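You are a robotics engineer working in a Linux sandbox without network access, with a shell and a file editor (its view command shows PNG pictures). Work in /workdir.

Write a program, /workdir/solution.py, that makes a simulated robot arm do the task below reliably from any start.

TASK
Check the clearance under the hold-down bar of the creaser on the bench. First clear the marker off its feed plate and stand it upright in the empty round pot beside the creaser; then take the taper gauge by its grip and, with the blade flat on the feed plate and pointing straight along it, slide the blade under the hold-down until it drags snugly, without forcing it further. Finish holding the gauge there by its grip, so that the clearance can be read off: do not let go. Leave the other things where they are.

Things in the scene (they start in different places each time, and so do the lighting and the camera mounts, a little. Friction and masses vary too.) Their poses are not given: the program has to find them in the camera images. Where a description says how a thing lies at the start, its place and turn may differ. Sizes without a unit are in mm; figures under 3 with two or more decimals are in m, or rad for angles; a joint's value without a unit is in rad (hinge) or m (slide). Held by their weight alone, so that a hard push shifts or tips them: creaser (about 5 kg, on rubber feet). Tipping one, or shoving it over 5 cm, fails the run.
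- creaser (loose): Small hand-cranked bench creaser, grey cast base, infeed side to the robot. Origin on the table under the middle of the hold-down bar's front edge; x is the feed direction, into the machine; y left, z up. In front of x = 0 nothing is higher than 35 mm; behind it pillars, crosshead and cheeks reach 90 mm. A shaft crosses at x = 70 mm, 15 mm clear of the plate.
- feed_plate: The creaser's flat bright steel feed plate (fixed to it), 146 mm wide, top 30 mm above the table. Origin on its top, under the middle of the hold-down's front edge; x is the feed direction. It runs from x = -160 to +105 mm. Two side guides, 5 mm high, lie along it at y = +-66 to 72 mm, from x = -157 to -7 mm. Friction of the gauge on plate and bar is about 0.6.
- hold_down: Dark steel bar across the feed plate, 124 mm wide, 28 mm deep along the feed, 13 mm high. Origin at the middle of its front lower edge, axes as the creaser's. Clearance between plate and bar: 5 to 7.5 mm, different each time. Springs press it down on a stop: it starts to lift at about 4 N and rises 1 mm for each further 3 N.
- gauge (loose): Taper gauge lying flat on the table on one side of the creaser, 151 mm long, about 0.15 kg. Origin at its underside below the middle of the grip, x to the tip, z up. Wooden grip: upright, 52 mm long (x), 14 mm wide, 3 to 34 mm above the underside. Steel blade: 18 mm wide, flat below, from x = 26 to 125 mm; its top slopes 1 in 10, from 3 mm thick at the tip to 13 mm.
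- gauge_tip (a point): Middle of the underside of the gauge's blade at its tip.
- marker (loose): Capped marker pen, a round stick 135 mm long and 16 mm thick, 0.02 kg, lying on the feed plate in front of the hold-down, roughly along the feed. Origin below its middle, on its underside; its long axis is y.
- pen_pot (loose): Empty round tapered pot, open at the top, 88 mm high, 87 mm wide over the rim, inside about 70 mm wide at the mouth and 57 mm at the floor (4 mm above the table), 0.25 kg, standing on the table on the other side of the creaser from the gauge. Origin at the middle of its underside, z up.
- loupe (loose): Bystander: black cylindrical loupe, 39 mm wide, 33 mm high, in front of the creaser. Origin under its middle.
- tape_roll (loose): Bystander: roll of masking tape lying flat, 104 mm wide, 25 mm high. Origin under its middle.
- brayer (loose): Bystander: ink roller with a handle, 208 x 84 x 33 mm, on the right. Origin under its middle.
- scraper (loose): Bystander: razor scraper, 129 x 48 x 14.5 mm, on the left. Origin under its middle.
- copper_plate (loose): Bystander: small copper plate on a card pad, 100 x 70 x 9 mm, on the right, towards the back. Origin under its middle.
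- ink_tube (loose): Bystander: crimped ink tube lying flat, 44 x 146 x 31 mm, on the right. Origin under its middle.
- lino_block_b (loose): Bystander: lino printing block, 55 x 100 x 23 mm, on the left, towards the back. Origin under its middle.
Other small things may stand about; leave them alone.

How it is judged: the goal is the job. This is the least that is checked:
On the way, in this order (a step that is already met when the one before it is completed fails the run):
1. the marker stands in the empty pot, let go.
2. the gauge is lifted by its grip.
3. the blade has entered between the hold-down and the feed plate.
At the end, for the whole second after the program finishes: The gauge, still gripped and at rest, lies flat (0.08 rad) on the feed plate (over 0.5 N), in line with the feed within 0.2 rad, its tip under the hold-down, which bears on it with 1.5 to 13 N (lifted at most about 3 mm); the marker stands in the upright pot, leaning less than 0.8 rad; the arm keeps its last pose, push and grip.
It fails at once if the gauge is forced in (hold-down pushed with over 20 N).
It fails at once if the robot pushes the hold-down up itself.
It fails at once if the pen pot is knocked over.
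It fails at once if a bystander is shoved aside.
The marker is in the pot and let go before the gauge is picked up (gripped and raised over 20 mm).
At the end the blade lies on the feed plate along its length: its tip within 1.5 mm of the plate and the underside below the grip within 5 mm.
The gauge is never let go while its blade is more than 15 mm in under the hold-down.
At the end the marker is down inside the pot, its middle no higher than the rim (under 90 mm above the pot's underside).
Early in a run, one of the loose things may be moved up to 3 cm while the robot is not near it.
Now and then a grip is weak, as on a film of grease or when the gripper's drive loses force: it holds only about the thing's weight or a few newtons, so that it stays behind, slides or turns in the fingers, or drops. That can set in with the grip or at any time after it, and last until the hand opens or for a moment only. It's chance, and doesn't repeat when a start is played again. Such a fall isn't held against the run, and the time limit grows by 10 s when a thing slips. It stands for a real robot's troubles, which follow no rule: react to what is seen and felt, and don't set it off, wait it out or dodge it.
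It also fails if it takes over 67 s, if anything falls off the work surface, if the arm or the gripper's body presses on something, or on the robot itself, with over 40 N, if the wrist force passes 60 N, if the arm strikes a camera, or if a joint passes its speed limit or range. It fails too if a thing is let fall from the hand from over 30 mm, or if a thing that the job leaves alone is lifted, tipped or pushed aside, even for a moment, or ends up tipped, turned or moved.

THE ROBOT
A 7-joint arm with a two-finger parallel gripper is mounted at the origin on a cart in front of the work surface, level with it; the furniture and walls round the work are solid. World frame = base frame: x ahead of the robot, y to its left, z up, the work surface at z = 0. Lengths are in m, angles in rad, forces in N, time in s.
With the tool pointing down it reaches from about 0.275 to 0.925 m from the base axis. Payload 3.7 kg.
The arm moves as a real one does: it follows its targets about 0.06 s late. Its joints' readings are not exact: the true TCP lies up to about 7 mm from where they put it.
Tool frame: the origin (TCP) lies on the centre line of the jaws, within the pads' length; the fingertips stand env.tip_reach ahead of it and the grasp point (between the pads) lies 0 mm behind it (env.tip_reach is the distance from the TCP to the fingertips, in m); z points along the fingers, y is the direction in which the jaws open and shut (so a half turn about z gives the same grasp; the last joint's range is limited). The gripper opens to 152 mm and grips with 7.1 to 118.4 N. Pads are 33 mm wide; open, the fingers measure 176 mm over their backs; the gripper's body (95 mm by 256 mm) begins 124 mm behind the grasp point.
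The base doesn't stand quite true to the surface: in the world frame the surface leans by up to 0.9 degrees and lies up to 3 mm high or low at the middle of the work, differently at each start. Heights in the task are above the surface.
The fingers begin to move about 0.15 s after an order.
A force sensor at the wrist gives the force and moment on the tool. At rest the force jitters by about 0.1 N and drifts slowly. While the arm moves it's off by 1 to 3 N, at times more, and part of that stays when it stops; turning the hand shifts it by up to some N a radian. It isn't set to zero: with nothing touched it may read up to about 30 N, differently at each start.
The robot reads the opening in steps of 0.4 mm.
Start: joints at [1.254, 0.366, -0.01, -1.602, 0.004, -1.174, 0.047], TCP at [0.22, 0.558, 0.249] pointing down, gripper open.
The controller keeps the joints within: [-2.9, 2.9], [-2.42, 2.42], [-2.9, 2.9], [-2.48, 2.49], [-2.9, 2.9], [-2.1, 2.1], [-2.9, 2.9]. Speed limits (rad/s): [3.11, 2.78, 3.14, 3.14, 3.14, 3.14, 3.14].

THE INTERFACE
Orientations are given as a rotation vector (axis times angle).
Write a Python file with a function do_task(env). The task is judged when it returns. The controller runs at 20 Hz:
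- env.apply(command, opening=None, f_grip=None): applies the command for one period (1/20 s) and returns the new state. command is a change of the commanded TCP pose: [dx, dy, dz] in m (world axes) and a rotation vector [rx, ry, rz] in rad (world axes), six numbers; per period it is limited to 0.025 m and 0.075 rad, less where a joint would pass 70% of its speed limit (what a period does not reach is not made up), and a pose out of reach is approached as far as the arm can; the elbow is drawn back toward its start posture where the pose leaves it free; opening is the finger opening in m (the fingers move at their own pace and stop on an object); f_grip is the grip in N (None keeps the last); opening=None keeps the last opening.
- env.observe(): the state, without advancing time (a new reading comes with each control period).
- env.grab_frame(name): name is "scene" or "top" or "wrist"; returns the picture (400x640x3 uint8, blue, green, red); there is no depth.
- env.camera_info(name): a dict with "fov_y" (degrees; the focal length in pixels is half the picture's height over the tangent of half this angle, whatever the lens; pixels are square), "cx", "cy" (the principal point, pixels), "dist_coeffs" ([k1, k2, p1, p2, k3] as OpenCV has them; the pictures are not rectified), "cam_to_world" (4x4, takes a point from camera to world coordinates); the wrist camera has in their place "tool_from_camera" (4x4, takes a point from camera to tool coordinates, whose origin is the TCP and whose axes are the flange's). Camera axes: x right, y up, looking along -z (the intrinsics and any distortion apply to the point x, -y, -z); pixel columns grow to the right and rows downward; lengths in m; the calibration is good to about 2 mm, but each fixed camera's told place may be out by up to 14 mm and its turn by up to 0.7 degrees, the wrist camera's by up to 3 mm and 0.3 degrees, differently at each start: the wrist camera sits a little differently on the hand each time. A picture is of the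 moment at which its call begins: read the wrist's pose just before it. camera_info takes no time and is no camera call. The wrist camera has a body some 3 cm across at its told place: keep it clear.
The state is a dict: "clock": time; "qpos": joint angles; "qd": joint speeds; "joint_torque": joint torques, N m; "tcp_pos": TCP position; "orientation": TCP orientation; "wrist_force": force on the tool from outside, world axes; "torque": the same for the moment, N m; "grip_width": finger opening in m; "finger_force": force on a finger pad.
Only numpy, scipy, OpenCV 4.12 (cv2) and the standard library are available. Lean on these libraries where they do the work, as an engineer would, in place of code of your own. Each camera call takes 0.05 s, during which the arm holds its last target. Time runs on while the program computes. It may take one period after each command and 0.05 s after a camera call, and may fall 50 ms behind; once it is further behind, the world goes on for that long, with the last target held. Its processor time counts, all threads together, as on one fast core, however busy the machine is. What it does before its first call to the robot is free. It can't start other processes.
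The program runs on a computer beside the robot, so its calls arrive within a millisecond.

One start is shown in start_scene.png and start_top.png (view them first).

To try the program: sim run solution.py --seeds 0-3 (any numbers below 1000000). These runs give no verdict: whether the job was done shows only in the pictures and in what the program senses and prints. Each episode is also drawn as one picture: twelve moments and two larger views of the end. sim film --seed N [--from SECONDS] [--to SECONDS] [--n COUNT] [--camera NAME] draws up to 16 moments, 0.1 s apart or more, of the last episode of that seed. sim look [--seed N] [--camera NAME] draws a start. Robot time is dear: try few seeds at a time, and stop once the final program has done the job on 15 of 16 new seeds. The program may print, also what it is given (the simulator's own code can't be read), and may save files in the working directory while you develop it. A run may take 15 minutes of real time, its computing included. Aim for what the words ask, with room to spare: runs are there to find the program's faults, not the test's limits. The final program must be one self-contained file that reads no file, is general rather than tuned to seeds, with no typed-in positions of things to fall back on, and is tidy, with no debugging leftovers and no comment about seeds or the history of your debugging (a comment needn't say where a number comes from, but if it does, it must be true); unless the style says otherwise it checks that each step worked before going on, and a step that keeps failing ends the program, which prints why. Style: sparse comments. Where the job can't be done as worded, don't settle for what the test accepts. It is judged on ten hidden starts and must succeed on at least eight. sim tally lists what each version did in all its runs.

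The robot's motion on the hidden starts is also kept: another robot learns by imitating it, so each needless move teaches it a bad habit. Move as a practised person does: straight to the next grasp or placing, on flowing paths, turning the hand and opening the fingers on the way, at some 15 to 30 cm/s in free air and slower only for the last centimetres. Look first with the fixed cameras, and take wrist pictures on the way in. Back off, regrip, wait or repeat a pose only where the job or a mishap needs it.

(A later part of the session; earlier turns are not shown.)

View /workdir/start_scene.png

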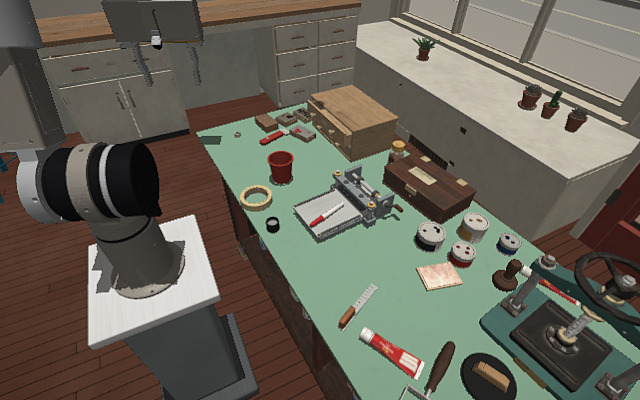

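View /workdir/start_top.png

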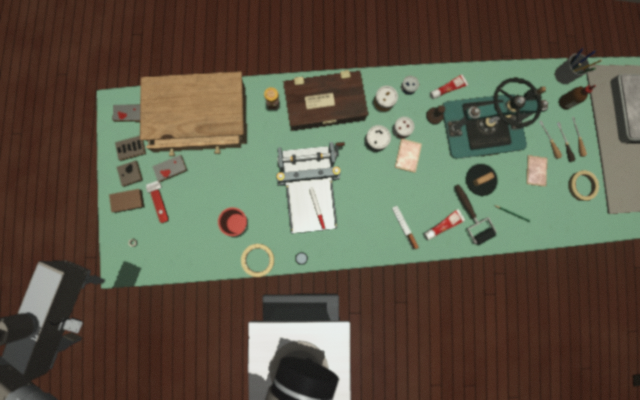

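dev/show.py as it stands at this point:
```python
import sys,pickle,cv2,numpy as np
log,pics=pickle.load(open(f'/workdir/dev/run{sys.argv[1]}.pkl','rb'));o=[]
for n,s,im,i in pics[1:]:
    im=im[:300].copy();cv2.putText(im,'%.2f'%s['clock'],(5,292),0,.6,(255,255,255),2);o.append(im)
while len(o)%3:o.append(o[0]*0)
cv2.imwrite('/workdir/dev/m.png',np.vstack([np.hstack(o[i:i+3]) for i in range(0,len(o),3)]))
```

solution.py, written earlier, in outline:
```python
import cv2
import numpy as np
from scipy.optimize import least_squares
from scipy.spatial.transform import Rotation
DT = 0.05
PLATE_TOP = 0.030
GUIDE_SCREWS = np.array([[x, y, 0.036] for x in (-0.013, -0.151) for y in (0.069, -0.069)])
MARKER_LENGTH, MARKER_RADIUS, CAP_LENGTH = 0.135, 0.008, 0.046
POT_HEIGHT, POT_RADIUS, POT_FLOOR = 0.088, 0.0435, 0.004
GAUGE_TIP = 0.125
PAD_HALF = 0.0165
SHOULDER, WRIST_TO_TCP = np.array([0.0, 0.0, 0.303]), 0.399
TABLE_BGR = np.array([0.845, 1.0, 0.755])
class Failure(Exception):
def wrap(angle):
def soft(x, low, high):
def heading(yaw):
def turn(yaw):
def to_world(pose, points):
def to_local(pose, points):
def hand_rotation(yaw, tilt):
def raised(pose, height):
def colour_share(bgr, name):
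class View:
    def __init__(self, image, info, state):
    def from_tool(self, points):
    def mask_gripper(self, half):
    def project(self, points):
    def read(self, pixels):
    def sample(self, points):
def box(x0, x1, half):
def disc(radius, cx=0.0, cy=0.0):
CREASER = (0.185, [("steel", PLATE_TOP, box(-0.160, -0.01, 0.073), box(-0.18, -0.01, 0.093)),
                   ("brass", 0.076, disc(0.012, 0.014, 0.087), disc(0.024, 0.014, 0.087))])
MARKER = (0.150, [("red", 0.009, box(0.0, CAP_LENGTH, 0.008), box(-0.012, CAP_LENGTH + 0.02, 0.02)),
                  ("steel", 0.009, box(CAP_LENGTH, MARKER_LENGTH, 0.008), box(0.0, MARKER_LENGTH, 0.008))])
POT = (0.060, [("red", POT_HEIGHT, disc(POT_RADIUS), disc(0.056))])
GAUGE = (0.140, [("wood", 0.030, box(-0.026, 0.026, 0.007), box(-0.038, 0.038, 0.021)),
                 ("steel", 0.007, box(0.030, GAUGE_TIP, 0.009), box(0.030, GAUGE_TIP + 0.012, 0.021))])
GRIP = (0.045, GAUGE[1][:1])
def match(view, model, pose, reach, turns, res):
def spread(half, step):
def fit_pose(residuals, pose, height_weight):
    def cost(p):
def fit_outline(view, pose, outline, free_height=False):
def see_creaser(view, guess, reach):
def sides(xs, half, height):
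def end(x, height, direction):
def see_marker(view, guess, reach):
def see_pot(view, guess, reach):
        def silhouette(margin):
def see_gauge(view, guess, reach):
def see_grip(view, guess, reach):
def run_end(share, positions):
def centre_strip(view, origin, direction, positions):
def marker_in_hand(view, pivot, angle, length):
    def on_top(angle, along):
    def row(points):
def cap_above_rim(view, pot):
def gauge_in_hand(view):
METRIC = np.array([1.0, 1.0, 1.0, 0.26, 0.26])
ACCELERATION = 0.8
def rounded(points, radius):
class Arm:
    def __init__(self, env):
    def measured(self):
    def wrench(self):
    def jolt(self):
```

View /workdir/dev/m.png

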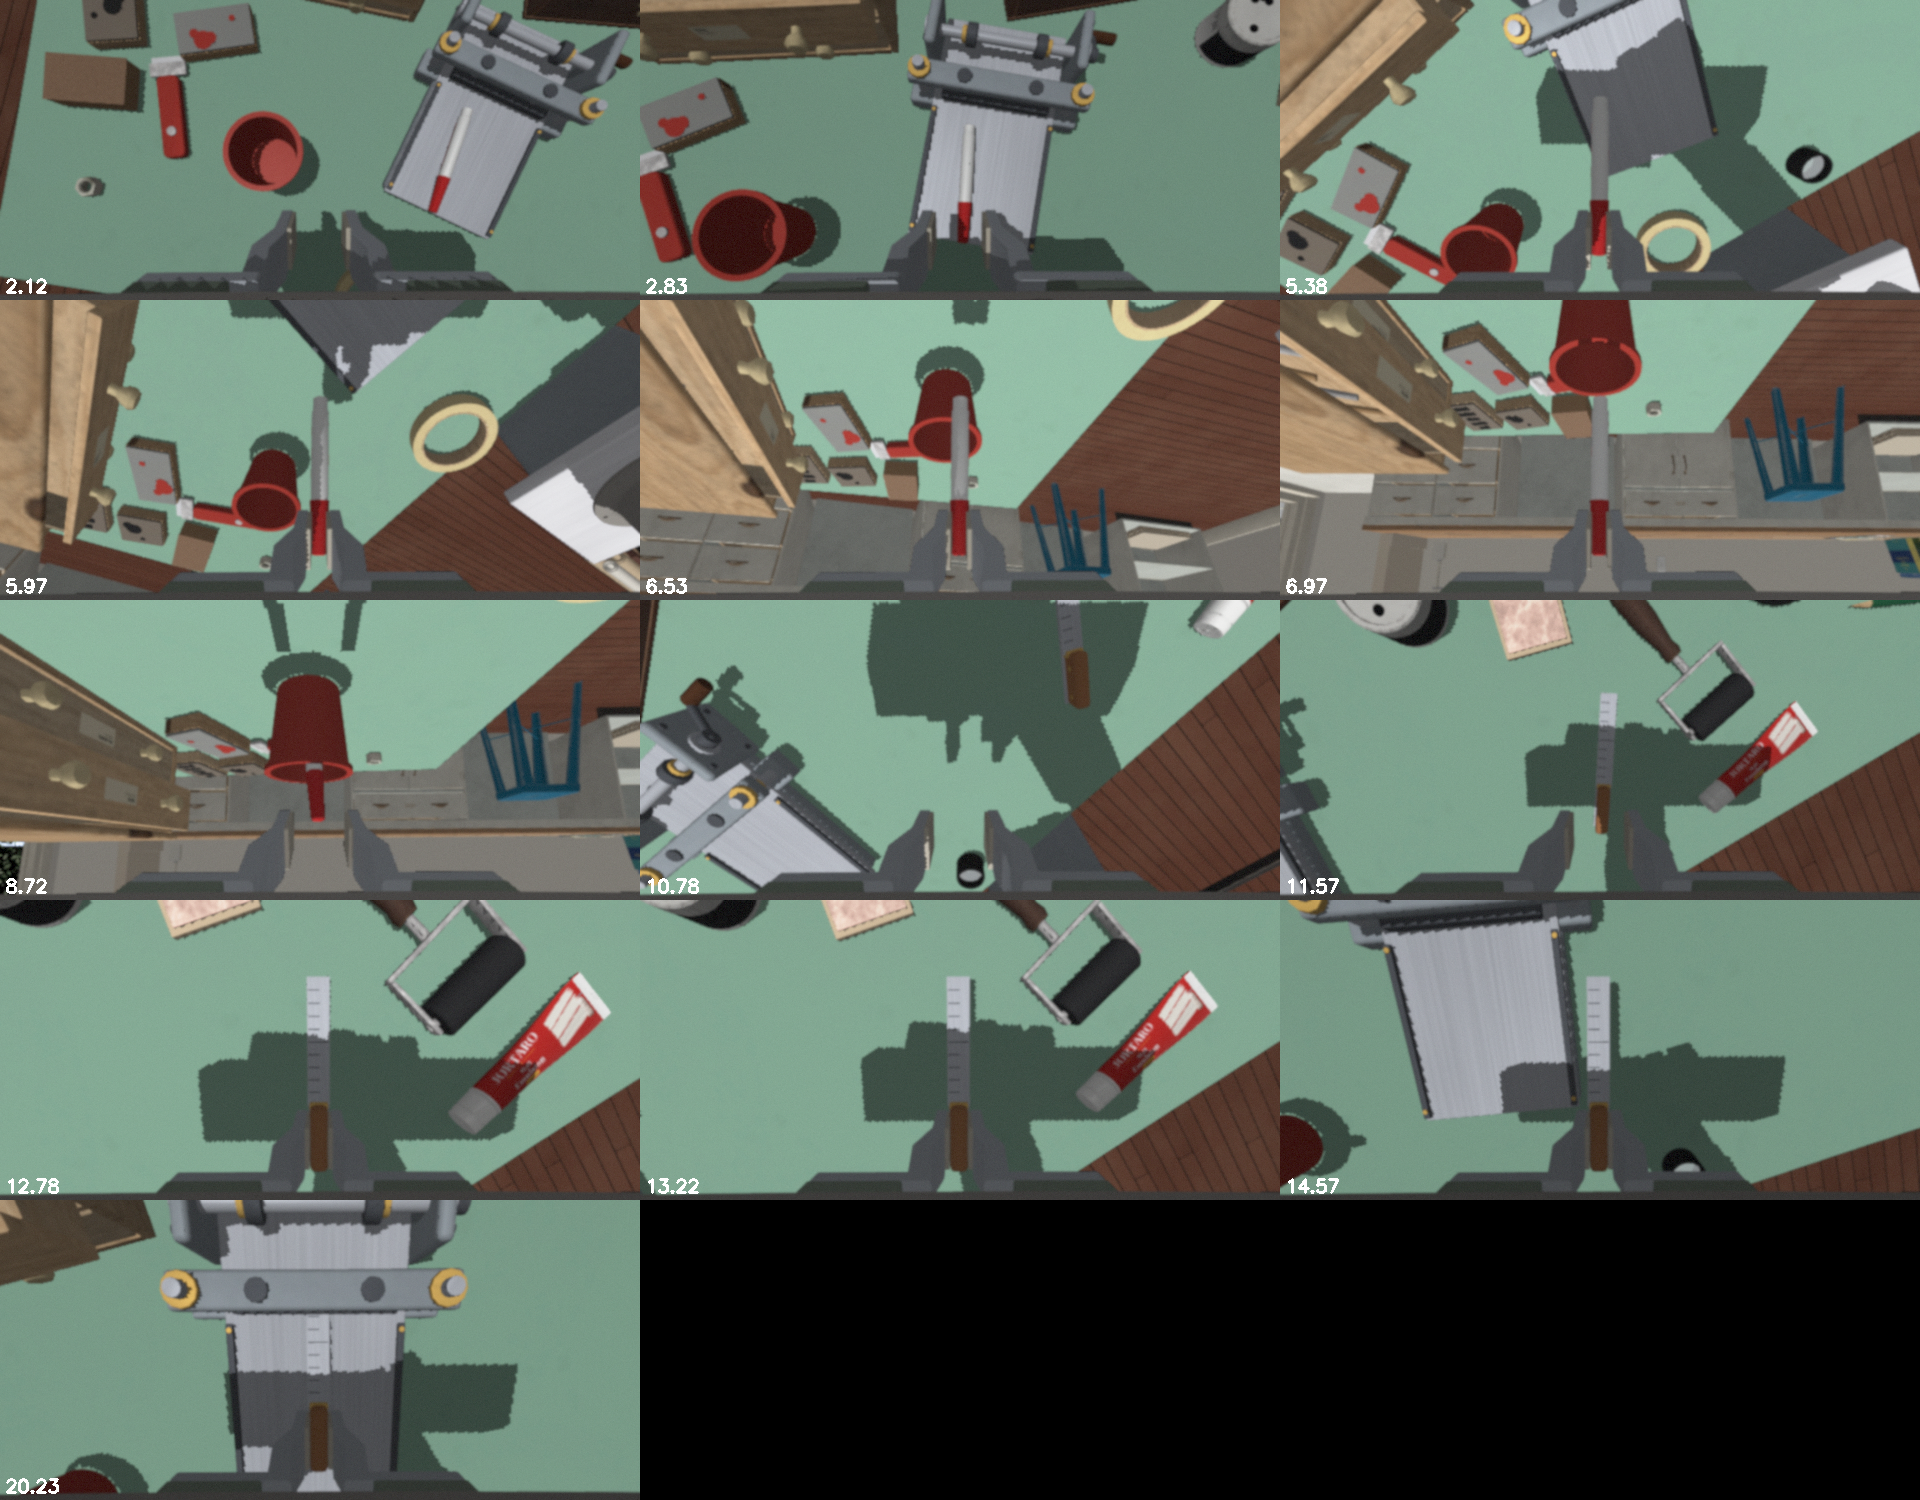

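```bash
cd /workdir; cat > dev/an2.py <<'E'
import sys,pickle;sys.path.insert(0,'/workdir')
import solution as S
from solution import *
np.set_printoptions(precision=1,suppress=True,linewidth=200)
for sd in sys.argv[1:]:
    log,pics=pickle.load(open(f'dev/run{sd}.pkl','rb'))
    P=np.array([l['tcp_pos'] for l in log]);F=np.array([l['wrist_force'] for l in log]);C=np.cumsum([l['cmd'][:3] for l in log],0)+pics[0][1]['tcp_pos'];t=np.array([l['clock'] for l in log])
    rest=F[0].copy()
    for i in range(1,len(log)):
        rest+=.15*(F[i-1]-rest)
        ref=np.array([np.interp(t[i]-.06,t,c) for c in C.T])
        if i%3==0 and t[i]<15.5: print(round(t[i],2),P[i]*1e3,'v',round(np.linalg.norm(P[i]-P[i-1])/(t[i]-t[i-1]),2),'e',(P[i]-ref)*1e3,'j',F[i]-rest,round(log[i]['grip_width']*1e3,1))
E
python3 dev/an2.py 1
cat > dev/an3.py <<'E'
import sys,pickle;sys.path.insert(0,'/workdir')
import solution as S
from solution import *
np.set_printoptions(precision=3,suppress=True,linewidth=200)
for sd in sys.argv[1:]:
    log,pics=pickle.load(open(f'dev/run{sd}.pkl','rb'))
    for n,s,im,i in pics:
        v=View(im,i,s);print(sd,n,round(s['clock'],1),'marker',*match(v,MARKER,np.r_[.5,0,0,0],.5,spread(3.1,.12),.004),'gauge',*match(v,GAUGE,np.r_[.5,0,0,0],.5,spread(3.1,.12),.004))
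E
python3 dev/an3.py 0 1; python3 dev/show.py 1
```

View /workdir/dev/m.png

```text
0.52 [220.2 551.  245.3] v 0.1 e [-1.4  2.4 -1.8] j [-0.9  2.9 -0.1] 147.4
0.68 [225.6 525.1 240.8] v 0.21 e [-2.2  1.2 -1.7] j [-0.8  0.1 -1.1] 116.8
0.82 [234.6 489.6 235.6] v 0.25 e [-1.7  0.3 -0.6] j [-0.1 -1.5  0.1] 83.0
0.98 [243.5 454.7 229.6] v 0.24 e [-1.4  0.2 -0.1] j [ 1.3 -1.  -0. ] 49.3
1.12 [252.3 419.9 223.3] v 0.24 e [-1.2  0.3 -0.1] j [-0.4 -0.5 -0.1] 38.4
1.27 [261.  385.2 216.9] v 0.24 e [-1.1  0.4  0. ] j [0.9 0.6 1.3] 38.0
1.42 [269.2 350.7 210.5] v 0.24 e [-1.6  0.7  0. ] j [ 2.1  0.3 -0.8] 38.0
1.58 [276.9 316.7 204.1] v 0.24 e [-2.4  1.5 -0. ] j [-0.6  0.6 -1.2] 38.0
1.72 [284.8 282.7 197.6] v 0.24 e [-3.1  2.3 -0.1] j [-1.3 -0.7 -0. ] 38.0
1.88 [295.2 246.4 191.4] v 0.26 e [-1.3  0.9  0.1] j [0.4 0.3 1.6] 38.0
2.02 [305.  210.  185.2] v 0.25 e [-0.1 -0.7  0.3] j [-0.4 -0.8 -0.9] 38.0
2.17 [313.8 174.9 178.8] v 0.24 e [ 0.1 -1.   0.3] j [ 1.6  1.1 -0.5] 38.0
2.33 [322.9 139.5 172.6] v 0.25 e [ 0.5 -1.5  0.5] j [-0.3 -0.5  0.1] 38.0
2.52 [333.5  98.8 167.7] v 0.17 e [0.7 0.5 3.3] j [-2.4  4.   1.1] 38.0
2.68 [342.9  63.8 162.9] v 0.31 e [2.2 0.  3.7] j [ 0.4 -2.3  1. ] 38.0
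2.82 [351.   21.1 155.9] v 0.28 e [ 0.8 -1.9  3.1] j [ 0.2 -1.5  0.2] 38.0
2.98 [353.7 -17.  146.3] v 0.25 e [-5.6 -2.2 -0.1] j [-2.7 -0.5 -1.7] 38.0
3.12 [361.9 -51.8 136.8] v 0.25 e [-5.7 -2.6  0.2] j [ 0.9 -2.   1.7] 38.0
3.32 [372.1 -72.6 118.3] v 0.12 e [-0.1 -5.   4.1] j [0.9 0.6 1.7] 38.0
3.48 [374.3 -73.6  87.8] v 0.23 e [ 1.5 -4.6  4.1] j [ 0.3  0.6 -2.6] 38.0
3.62 [372.5 -71.6  65.5] v 0.11 e [-0.2 -3.9  2.4] j [ 0.3 -0.2 -1.7] 38.0
3.78 [373.4 -69.3  55. ] v 0.06 e [ 0.8 -2.   2.4] j [0.3 0.7 0.2] 38.0
3.92 [373.4 -67.6  48.9] v 0.03 e [ 0.8 -0.4  1.7] j [-0.4 -0.  -0.1] 38.0
4.08 [373.1 -66.9  45.9] v 0.01 e [0.5 0.2 1.1] j [0.1 0.2 0.1] 38.0
4.22 [373.  -66.8  45.6] v 0.0 e [0.4 0.3 1. ] j [ 0.2 -0.   0.2] 33.0
4.38 [373.  -66.8  45.6] v 0.0 e [0.4 0.3 1. ] j [0.2 0.  0.1] 13.6
4.53 [369.5 -65.9  46.5] v 0.07 e [-3.1  1.2 -3.3] j [ 1.5  0.5 -2.1] 13.6
4.68 [364.6 -66.3  67.1] v 0.19 e [-8.   0.8 -5.6] j [-0.  -1.5 -1.6] 13.6
4.82 [366.6 -66.9 105.1] v 0.26 e [-6.3  0.9 -4.2] j [-0.9  1.2  1.8] 13.6
4.97 [370.9 -71.6 131.3] v 0.14 e [-4.4  2.2 -1.9] j [-0.8 -0.5 -0.3] 13.6
5.12 [376.9 -84.4 145.7] v 0.13 e [-3.5  2.2  1. ] j [ 1.  -0.7  1.1] 13.6
5.28 [ 383.6 -100.6  152.4] v 0.12 e [-3.1  1.6 -0.5] j [ 1.1 -0.8 -1. ] 13.6
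5.42 [ 389.7 -116.4  160. ] v 0.12 e [-3.3  1.5 -1. ] j [ 0.6 -0.3 -1.1] 13.6
5.62 [ 398.1 -132.5  167.6] v 0.07 e [-2.5  4.2 -3.1] j [ 0.3  3.6 -2.7] 13.6
5.78 [ 401.8 -150.5  177.3] v 0.15 e [-3.9 -1.2  0.1] j [ 0.7 -0.1  0.4] 13.6
5.92 [ 407.7 -167.6  184.6] v 0.13 e [-4.3 -2.7 -0.7] j [-0.1  0.5 -1. ] 13.6
6.08 [ 413.7 -183.6  192.5] v 0.13 e [-4.6 -3.  -0.9] j [ 1.3 -0.9  1.5] 13.6
6.28 [ 423.5 -198.9  201.7] v 0.14 e [-1.3 -2.1 -0. ] j [-0.8 -1.   1.6] 13.6
6.42 [ 433.1 -212.   210.4] v 0.1 e [ 2.3 -0.   0.8] j [2.5 1.8 0.3] 13.6
6.58 [ 438.1 -226.7  218.3] v 0.12 e [1.  0.9 0.6] j [-0.7  0.7  0.9] 13.6
6.78 [ 445.8 -246.5  226. ] v 0.19 e [ 2.3  2.7 -0.1] j [1.  3.  0.1] 13.6
6.92 [ 450.8 -284.2  234.5] v 0.25 e [1.6 0.2 0.7] j [-2. -1. -0.] 13.6
7.08 [ 454.5 -311.4  239.4] v 0.15 e [-0.1 -0.5  0.4] j [ 0.1 -0.6  2.2] 13.6
7.28 [ 457.4 -321.   229.3] v 0.09 e [0.6 0.  0.5] j [ 0.8 -1.1  0.9] 13.6
7.42 [ 456.5 -322.1  205.5] v 0.18 e [-0.3 -0.6  2.7] j [-0.5 -0.2  1.6] 13.6
7.58 [ 458.1 -319.4  168.3] v 0.25 e [1.7 1.2 2.7] j [ 0.   0.4 -3.2] 13.6
7.72 [ 458.  -318.8  144.9] v 0.12 e [1.6 1.4 1.6] j [ 0.7  0.1 -0.6] 13.6
7.88 [ 457.6 -319.1  133.5] v 0.06 e [1.3 1.1 1.7] j [ 0.3  0.4 -0.4] 13.6
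8.02 [ 457.1 -319.4  127.4] v 0.03 e [0.8 0.7 1.5] j [0.  0.7 0.1] 13.6
8.18 [ 456.8 -319.6  124. ] v 0.02 e [0.5 0.5 1.1] j [ 0.1  0.1 -0. ] 13.6
8.32 [ 456.8 -319.5  122.3] v 0.01 e [ 0.5  0.6 -0.4] j [-0.   0.1  0.2] 13.6
8.48 [ 456.8 -319.2  120.7] v 0.01 e [ 0.5  0.9 -2. ] j [ 0.2 -0.  -0.1] 36.5
8.62 [ 455.8 -317.8  123.6] v 0.05 e [-1.  -2.1 -1.7] j [ 1.9 -1.  -1.2] 41.9
8.78 [ 450.7 -300.9  136.6] v 0.19 e [-8.1 -4.8 -0.2] j [-0.9 -1.3 -0.1] 41.9
8.98 [ 457.1 -263.5  152.3] v 0.18 e [-3.2 -4.6 -0.5] j [ 2.3 -0.1 -1. ] 41.9
9.12 [ 452.7 -235.5  156. ] v 0.24 e [-5.3 -1.4  0.2] j [0.2 3.  1.8] 41.9
9.28 [ 450.9 -204.3  154.4] v 0.19 e [-2.6  1.7  0. ] j [0.1 1.  0.8] 41.9
9.43 [ 445.8 -176.9  152.6] v 0.19 e [-3.   1.3 -0.1] j [-0.   0.7  0.1] 41.9
9.57 [ 440.9 -149.3  150.6] v 0.19 e [-3.2  1.1 -0.3] j [0.5 1.3 1.5] 41.9
9.72 [ 435.9 -121.7  148.7] v 0.19 e [-3.5  0.9 -0.6] j [ 0.7 -1.  -0.4] 41.9
9.88 [431.  -94.  146.8] v 0.19 e [-3.7  0.7 -0.8] j [ 0.4 -0.5  0.8] 41.9
10.02 [426.1 -66.4 144.9] v 0.19 e [-4.   0.5 -1. ] j [ 0.4 -0.4 -0.2] 41.9
10.18 [420.6 -38.9 143.4] v 0.19 e [-4.8  0.3 -0.8] j [-0.1  0.6  0.5] 41.9
10.32 [414.9 -11.4 143.4] v 0.19 e [-5.8 -0.1  0.9] j [ 0.1 -1.1 -0. ] 41.9
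10.48 [414.9  15.5 142.2] v 0.17 e [-1.1 -1.   1.4] j [ 0.9 -0.3 -0.5] 41.9
10.62 [410.3  41.7 140.3] v 0.19 e [-1.  -2.6  1.2] j [ 1.  -0.6 -1.6] 41.9
10.78 [405.7  70.3 138.3] v 0.2 e [-1.  -1.8  0.8] j [-1.4  1.5  0.1] 41.9
10.92 [400.9 100.  136.1] v 0.2 e [-1.1  0.1  0.4] j [0.7 0.4 0.4] 41.9
11.12 [397.1 127.4 134.7] v 0.11 e [-0.5  0.2  0.6] j [ 1.4 -0.4 -1.3] 41.9
11.28 [393.7 148.4 132.7] v 0.15 e [-1.  -0.2 -0.2] j [-0.   0.6 -0.2] 41.9
11.42 [390.3 173.  131.7] v 0.17 e [-0.7 -0.2  0.3] j [-0.2 -0.4 -1.5] 41.9
11.58 [384.9 202.  129.6] v 0.21 e [-1.9  2.6  0. ] j [-2.   1.7  1.1] 41.9
11.72 [381.5 224.4 120.7] v 0.14 e [-2.   4.7  2.4] j [-1.3  0.1  1.8] 41.9
11.92 [381.2 230.1  92.3] v 0.15 e [-0.7  0.7  7.6] j [-1.  -2.1  3. ] 41.9
12.08 [382.5 231.7  61. ] v 0.23 e [0.7 1.6 4.4] j [ 0.8  1.1 -4.6] 41.9
12.22 [381.  231.6  38.8] v 0.11 e [-0.8  1.2  2.3] j [-0.5  0.5  0. ] 41.9
12.38 [382.  231.9  28.5] v 0.05 e [0.2 1.4 2.1] j [-0.2 -0.5 -0.3] 41.9
12.52 [382.2 231.5  22.9] v 0.03 e [0.4 0.9 1.6] j [-0.2  0.   0.5] 41.9
12.68 [382.  231.3  20.2] v 0.01 e [0.2 0.7 1.1] j [0.  0.2 0.3] 41.9
12.82 [381.7 231.5  19.8] v 0.0 e [-0.1  0.9  0.7] j [-0.1  0.1  0.1] 37.2
12.98 [381.3 231.6  19.5] v 0.0 e [-0.5  1.   0.4] j [-0.9 -1.3 12.8] 14.0
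13.18 [381.3 231.5  19.5] v 0.0 e [-0.5  0.9 -1.4] j [-1.3  6.   0.3] 14.0
13.32 [374.6 226.9  30.5] v 0.14 e [-7.2 -3.7 -7. ] j [ -0.3  -0.7 -10. ] 14.0
13.48 [375.7 224.7  58.9] v 0.18 e [-5.5 -2.2 -5.8] j [ 1.2 -0.8 -1.4] 14.0
13.68 [379.1 213.6  75.4] v 0.13 e [ 1.   5.1 -1.1] j [ 3.9  2.7 -0.7] 14.0
13.82 [371.  177.1  76.4] v 0.28 e [-1.2  3.6 -0.5] j [ 0.7 -2.  -3.6] 14.0
13.98 [364.9 138.1  76.4] v 0.26 e [-0.8  2.6 -0.4] j [-0.3 -0.3 -0.4] 14.0
14.12 [358.9  99.8  76.4] v 0.26 e [-0.3  2.5 -0.2] j [ 0.2 -0.4 -0.7] 14.0
14.28 [352.9  61.7  76.4] v 0.26 e [ 0.1  2.4 -0.1] j [-0.3 -0.7  0.3] 14.0
14.42 [346.8  23.5  76.3] v 0.26 e [ 0.5  2.3 -0. ] j [ 0.3 -0.2 -1. ] 14.0
14.62 [340.9 -15.2  76.3] v 0.16 e [1.1 3.2 0. ] j [ 1.2  2.9 -0.3] 14.0
14.78 [335.6 -51.   76.3] v 0.23 e [1.2 2.6 0.3] j [ 0.1 -3.3 -1.1] 14.0
14.92 [334.1 -72.1  72.9] v 0.1 e [-2.8 -0.   2.1] j [-1.4 -2.5 -0.5] 14.0
15.08 [339.8 -74.   64.1] v 0.08 e [-5.5 -1.8  1.1] j [-2.7 -0.6  5.8] 14.0
15.22 [345.6 -72.2  59. ] v 0.04 e [-4.6 -1.   0.5] j [ 0.9  0.4 -2.8] 14.0
15.38 [352.5 -70.6  58.3] v 0.05 e [-1.4 -0.1  1. ] j [ 3.7  0.2 -3.8] 14.0
0 top 0.0 marker [ 0.492  0.096  0.    -0.1  ] 0.7965739369392395 gauge [ 0.464 -0.324  0.    -0.58 ] 0.7385267019271851
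0 wrist 2.1 marker [ 0.48  0.08  0.   -0.1 ] 0.8593246936798096 gauge [ 0.652 -0.064  0.    -0.34 ] 0.3313620686531067
0 wrist 2.8 marker [ 0.476  0.092  0.    -0.1  ] 0.8276665806770325 gauge [ 0.644 -0.048  0.    -0.22 ] 0.35171258449554443
0 wrist 5.4 marker [ 0.416  0.208  0.    -0.58 ] 0.7248145341873169 gauge [ 0.18  -0.148  0.     3.14 ] 0.3038485646247864
0 wrist 6.0 marker [ 0.38   0.376  0.    -0.94 ] 0.7486137747764587 gauge [ 0.432  0.296  0.    -0.94 ] 0.3911394476890564
0 wrist 6.5 marker [0.424 0.408 0.    1.58 ] 0.7250574827194214 gauge [ 0.444  0.448  0.    -1.3  ] 0.37420257925987244
0 wrist 7.0 marker [0.484 0.472 0.    1.58 ] 0.6572520136833191 gauge [0.596 0.42  0.    1.82 ] 0.3269328773021698
0 wrist 8.7 marker [0.532 0.488 0.    0.5  ] 0.524627685546875 gauge [0.596 0.424 0.    1.7  ] 0.33404964208602905
0 wrist 10.8 marker [ 0.576 -0.052  0.     1.58 ] 0.49464190006256104 gauge [ 0.46 -0.32  0.   -0.58] 0.5214381814002991
0 wrist 11.6 marker [ 0.472 -0.392  0.    -1.3  ] 0.4802040159702301 gauge [ 0.456 -0.32   0.    -0.58 ] 0.726427435874939
0 wrist 12.8 marker [ 0.472 -0.392  0.    -1.3  ] 0.48567941784858704 gauge [ 0.456 -0.32   0.    -0.58 ] 0.5946682691574097
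0 wrist 13.2 marker [ 0.472 -0.392  0.    -1.3  ] 0.48144304752349854 gauge [ 0.444 -0.308  0.    -0.58 ] 0.5981830358505249
0 wrist 14.6 marker [0.424 0.116 0.    0.02 ] 0.49761509895324707 gauge [ 0.432  0.004  0.    -0.34 ] 0.533682107925415
0 wrist 20.2 marker [ 0.588 -0.064  0.     1.58 ] 0.49929293990135193 gauge [ 0.592 -0.004  0.     3.02 ] 0.2716172933578491
1 top 0.0 marker [ 0.348 -0.056  0.     0.14 ] 0.8051625490188599 gauge [ 0.372  0.248  0.    -0.22 ] 0.7281970977783203
1 wrist 2.4 marker [ 0.352 -0.092  0.     0.14 ] 0.8503466248512268 gauge [ 0.372  0.232  0.    -0.22 ] 0.7028405666351318
1 wrist 3.2 marker [ 0.348 -0.068  0.     0.02 ] 0.7923599481582642 gauge [ 0.376  0.232  0.    -0.22 ] 0.7062816619873047
1 wrist 5.5 marker [ 0.304 -0.172  0.     0.5  ] 0.7798641920089722 gauge [0.156 0.152 0.    3.14 ] 0.35331985354423523
1 wrist 6.1 marker [ 0.276 -0.348  0.     0.86 ] 0.7773070335388184 gauge [ 0.008 -0.18   0.    -1.66 ] 0.4186352491378784
1 wrist 6.6 marker [ 0.404 -0.404  0.    -2.38 ] 0.602701723575592 gauge [ 0.04  -0.264  0.     1.7  ] 0.401220440864563
1 wrist 7.1 marker [ 0.452 -0.496  0.    -2.02 ] 0.6713618040084839 gauge [ 0.432 -0.444  0.    -1.78 ] 0.23262007534503937
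1 wrist 8.9 marker [ 0.464 -0.48   0.    -0.46 ] 0.6080335378646851 gauge [ 0.332 -0.448  0.    -1.54 ] 0.30295392870903015
1 wrist 11.0 marker [ 0.308 -0.136  0.     0.02 ] 0.4913442134857178 gauge [ 0.376  0.232  0.    -0.22 ] 0.7165664434432983
1 wrist 11.8 marker [0.488 0.456 0.    0.02 ] 0.680569052696228 gauge [ 0.38   0.232  0.    -0.22 ] 0.6817542314529419
1 wrist 13.0 marker [0.544 0.208 0.    3.02 ] 0.42414137721061707 gauge [ 0.376  0.236  0.    -0.22 ] 0.5767602920532227
1 wrist 13.5 marker [ 0.488  0.46   0.    -0.1  ] 0.5209014415740967 gauge [ 0.372  0.228  0.    -0.22 ] 0.5536378622055054
1 wrist 14.5 marker [ 0.408  0.076  0.    -1.54 ] 0.4992447793483734 gauge [0.332 0.012 0.    0.14 ] 0.39015093445777893
1 wrist 20.5 marker [ 0.5   -0.168  0.     1.58 ] 0.4933716058731079 gauge [ 0.508 -0.112  0.    -2.98 ] 0.25036075711250305
```

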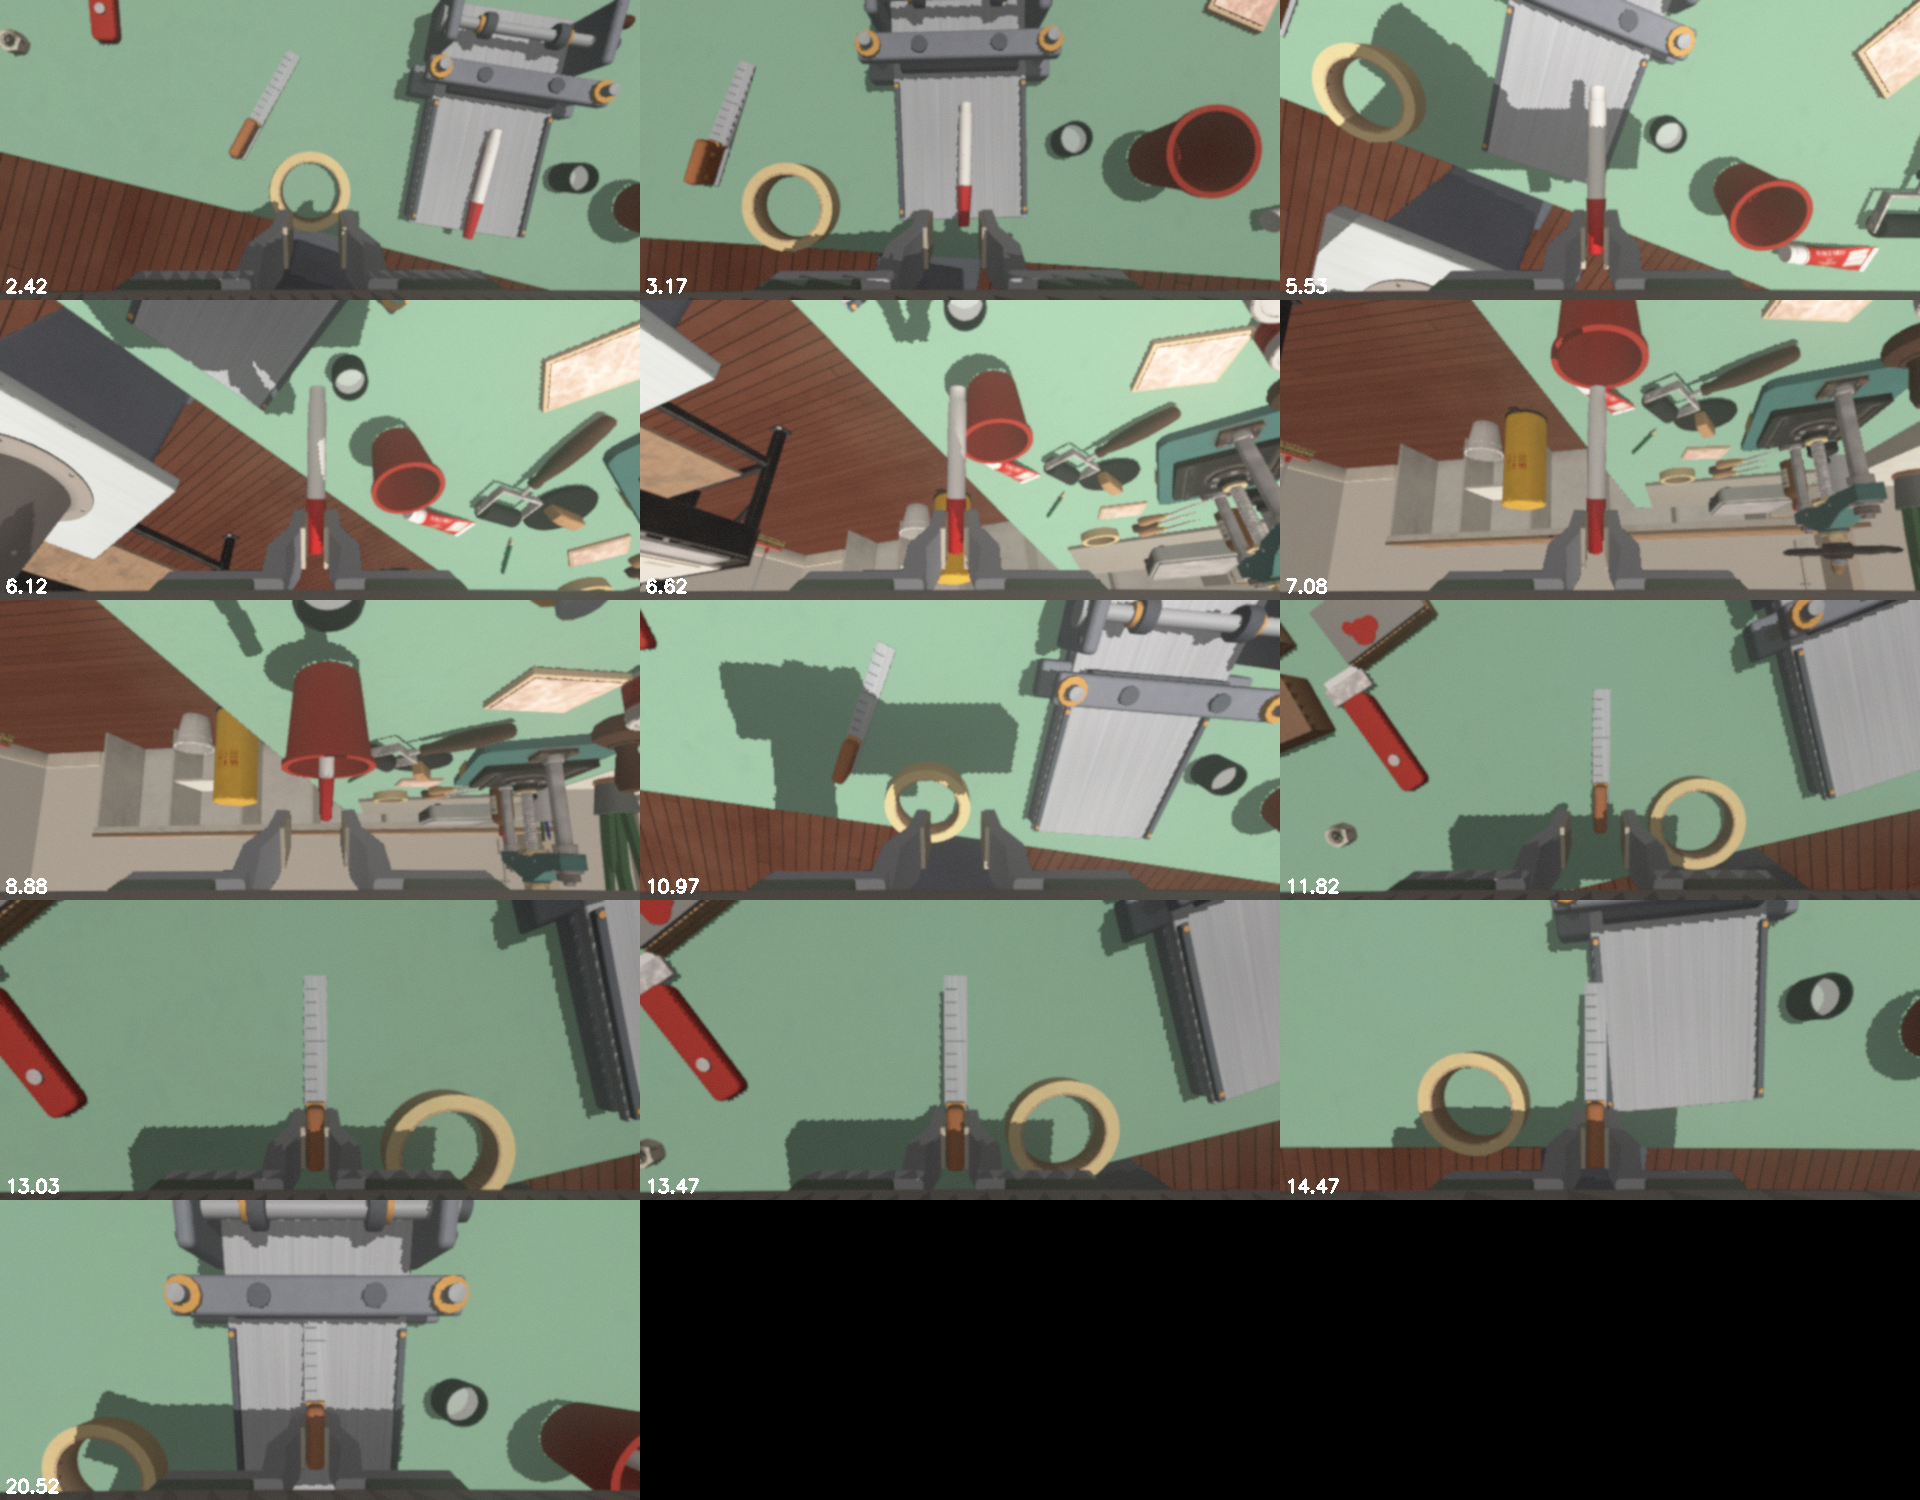

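```bash
cd /workdir; cat > dev/an4.py <<'E'
import sys,pickle;sys.path.insert(0,'/workdir')
import solution as S
from solution import *
np.set_printoptions(precision=4,suppress=True,linewidth=200)
m=S.match
def mm(*a):
    r=m(*a);print('   ',r);return r
S.match=mm
o=[]
for sd,g in ((0,[.504,.304,0,0]),(1,[.46,-.272,0,0])):
    log,pics=pickle.load(open(f'dev/run{sd}.pkl','rb'))
    for n,s,im,i in pics[2:7]:
        v=View(im,i,s);print(sd,round(s['clock'],1),see_pot(v,np.array(g,float),.06)); o.append((colour_share(im*v.gain,'red')*255)[:300].astype(np.uint8))
cv2.imwrite('dev/m.png',np.vstack([np.hstack(o[i:i+2]) for i in range(0,10,2)]))
E
python3 dev/an4.py
```

View /workdir/dev/m.png

```text
    (array([ 0.489 ,  0.307 ,  0.    , -1.5966]), 0.7485664486885071)
    (array([ 0.489 ,  0.307 ,  0.    , -1.5258]), 0.7463817000389099)
0 2.8 [ 0.487   0.3041  0.0031 -1.6091]
    (array([ 0.498 ,  0.319 ,  0.    , -1.1616]), 0.6696637272834778)
    (array([ 0.495 ,  0.322 ,  0.    , -1.1634]), 0.6530281901359558)
0 5.4 None
    (array([ 0.498 ,  0.322 ,  0.    , -1.1788]), 0.6409618854522705)
    (array([ 0.495 ,  0.328 ,  0.    , -1.1834]), 0.6508522033691406)
0 6.0 None
    (array([ 0.498 ,  0.325 ,  0.    , -1.3484]), 0.5538280606269836)
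    (array([ 0.498 ,  0.328 ,  0.    , -1.3443]), 0.5861819982528687)
0 6.5 [ 0.4988  0.3219  0.0075 -1.3629]
    (array([ 0.501 ,  0.334 ,  0.    , -1.5575]), 0.7476943135261536)
    (array([ 0.498,  0.334,  0.   , -1.548]), 0.7245520353317261)
0 7.0 [ 0.4995  0.3234  0.0073 -1.5388]
    (array([ 0.466 , -0.287 ,  0.    ,  1.7937]), 0.3458520770072937)
    (array([ 0.466 , -0.287 ,  0.    ,  1.8045]), 0.3365638256072998)
1 3.2 None
    (array([ 0.457 , -0.308 ,  0.    ,  1.3216]), 0.400818794965744)
    (array([ 0.457 , -0.308 ,  0.    ,  1.3454]), 0.37763503193855286)
1 5.5 None
    (array([ 0.454 , -0.308 ,  0.    ,  1.2181]), 0.5164191126823425)
    (array([ 0.454 , -0.311 ,  0.    ,  1.2421]), 0.4987235367298126)
1 6.1 None
    (array([ 0.457 , -0.308 ,  0.    ,  1.2932]), 0.5813483595848083)
    (array([ 0.457 , -0.311 ,  0.    ,  1.3166]), 0.5953373908996582)
1 6.6 [ 0.4592 -0.3169 -0.0001  1.1153]
    (array([ 0.457 , -0.311 ,  0.    ,  1.3886]), 0.6377673149108887)
    (array([ 0.457 , -0.311 ,  0.    ,  1.4054]), 0.5925747752189636)
1 7.1 [ 0.4573 -0.3104  0.0012  1.3578]
```

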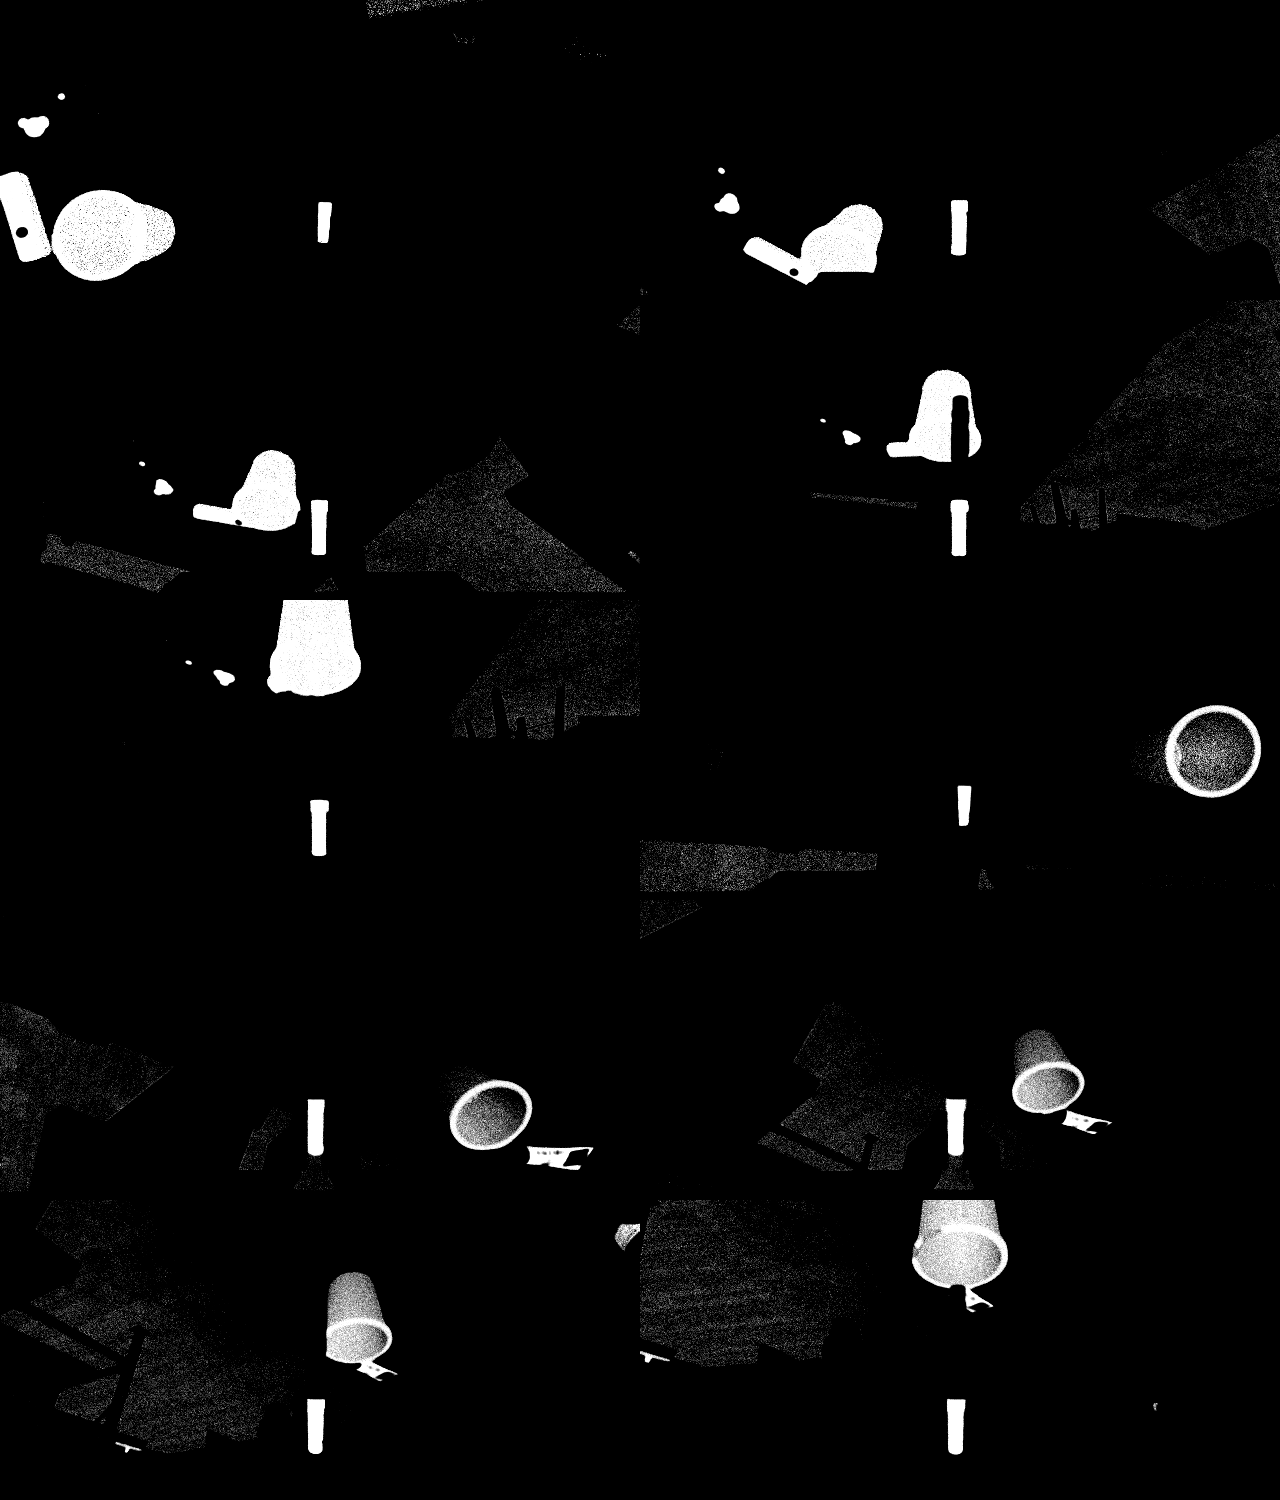

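```bash
cd /workdir; cat > dev/an5.py <<'E'
import sys,pickle;sys.path.insert(0,'/workdir')
from solution import *
np.set_printoptions(precision=2,suppress=True,linewidth=200)
log,pics=pickle.load(open('dev/run1.pkl','rb'))
def p(k,name,x,y):
    n,s,im,i=pics[k];v=View(im,i,s);c=im[y-1:y+2,x-1:x+2].reshape(-1,3).mean(0);b,g,r=c*v.gain;print(k,name,c,c*v.gain,'warm %.2f hue %.2f rg %.2f'%((r-b)/(r+8),(g-b)/(abs(r-b)+4),(r-g)/(r+8)))
p(2,'pot side',505,152);p(2,'pot in',575,150);p(2,'pot in',600,130);p(2,'cap',325,198);p(2,'floor',100,262);p(2,'wood',62,160);p(2,'wood',78,165);p(2,'table',450,60);p(2,'plate',280,120);p(2,'marker',325,140);p(2,'body',320,350)
p(3,'pot side',452,180);p(3,'floor',220,230);p(3,'plate sh',260,140);p(3,'marker sh',317,170);p(3,'table sh',180,100);p(9,'wood',315,245);p(9,'wood',315,210)
for s in range(16):
    d=pickle.load(open(f'dev/start{s}.pkl','rb'));print(s,np.percentile(d['wrist'].reshape(-1,3),.2,axis=0),d['wrist'].mean((0,1)),np.percentile(d['top'].reshape(-1,3),.2,axis=0),d['top'].mean((0,1)))
E
python3 dev/an5.py
```

```text
2 pot side [37.22 46.33 62.78] [37.38 46.33 58.53] warm 0.32 hue 0.36 rg 0.18
2 pot in [32.78 39.89 63.89] [32.92 39.89 59.56] warm 0.39 hue 0.23 rg 0.29
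2 pot in [34.89 43.33 63.67] [35.04 43.33 59.36] warm 0.36 hue 0.29 rg 0.24
2 cap [ 62.33  63.78 188.89] [ 62.6   63.78 176.1 ] warm 0.62 hue 0.01 rg 0.61
2 floor [38.   50.44 84.56] [38.16 50.44 78.83] warm 0.47 hue 0.27 rg 0.33
2 wood [ 43.67  68.67 108.78] [ 43.85  68.67 101.41] warm 0.53 hue 0.40 rg 0.30
2 wood [48.89 57.89 75.78] [49.09 57.89 70.65] warm 0.27 hue 0.34 rg 0.16
2 table [138.11 165.   133.33] [138.69 165.   124.31] warm -0.11 hue 1.43 rg -0.31
2 plate [161.22 162.22 162.11] [161.9  162.22 151.14] warm -0.07 hue 0.02 rg -0.07
2 marker [213.22 220.11 225.56] [214.12 220.11 210.29] warm -0.02 hue 0.77 rg -0.05
2 body [67.   72.78 78.33] [67.28 72.78 73.03] warm 0.07 hue 0.56 rg 0.00
3 pot side [53.78 64.22 88.67] [54.01 64.22 81.95] warm 0.31 hue 0.32 rg 0.20
3 floor [71.33 68.11 68.33] [71.64 68.11 63.16] warm -0.12 hue -0.28 rg -0.07
3 plate sh [110.11 111.   111.  ] [110.59 111.   102.6 ] warm -0.07 hue 0.03 rg -0.08
3 marker sh [145.89 153.67 157.33] [146.52 153.67 145.42] warm -0.01 hue 1.40 rg -0.05
3 table sh [ 91.67 108.33  89.56] [ 92.06 108.33  82.78] warm -0.10 hue 1.22 rg -0.28
9 wood [72.22 85.89 70.  ] [72.53 85.89 65.47] warm -0.10 hue 1.21 rg -0.28
9 wood [ 62.67  87.56 126.11] [ 62.93  87.56 117.95] warm 0.44 hue 0.42 rg 0.24
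0 [29. 32. 48.] [ 92.49 103.58 111.29] [8. 7. 7.] [75.15 89.43 92.96]
1 [50. 62. 65.] [ 97.58 113.22 126.51] [7. 7. 6.] [71.64 88.64 93.68]
2 [18. 21. 53.] [ 95.75 109.16 119.66] [4. 4. 4.] [76.44 91.82 96.23]
3 [27. 31. 47.] [ 95.58 107.59 120.2 ] [8. 6. 6.] [75.95 88.7  92.84]
4 [36. 43. 53.] [ 90.2  100.87 110.87] [5. 4. 4.] [79.45 93.7  93.94]
5 [15. 18. 43.] [ 82.79  94.11 104.7 ] [4. 4. 4.] [74.82 88.7  90.69]
6 [37. 46. 51.] [ 92.1  103.19 110.88] [14. 15. 15.] [68.81 79.87 79.96]
7 [40. 48. 49.] [ 92.26 103.46 115.17] [4. 3. 3.] [67.11 79.7  80.73]
8 [16. 19. 48.] [ 87.76 100.14 113.57] [5. 4. 5.] [77.8  93.31 95.74]
9 [45. 56. 55.] [ 97.28 109.27 118.42] [6. 6. 6.] [76.02 90.3  93.06]
10 [43. 50. 54.] [ 90.13 105.62 116.12] [24. 28. 29.] [ 80.95  95.76 101.99]
11 [42. 48. 52.] [106.7  120.09 132.18] [8. 7. 7.] [71.82 85.32 89.88]
12 [41. 48. 52.] [ 95.24 105.62 115.01] [6. 6. 6.] [76.04 89.51 92.34]
13 [52. 59. 59.] [105.22 117.12 126.51] [23. 25. 24.] [77.37 91.55 93.23]
14 [48. 55. 58.] [ 91.54 104.67 116.26] [8. 7. 7.] [ 78.49  93.66 100.01]
15 [40. 50. 51.] [ 90.78 101.85 110.12] [19. 26. 27.] [80.91 95.76 95.76]
```

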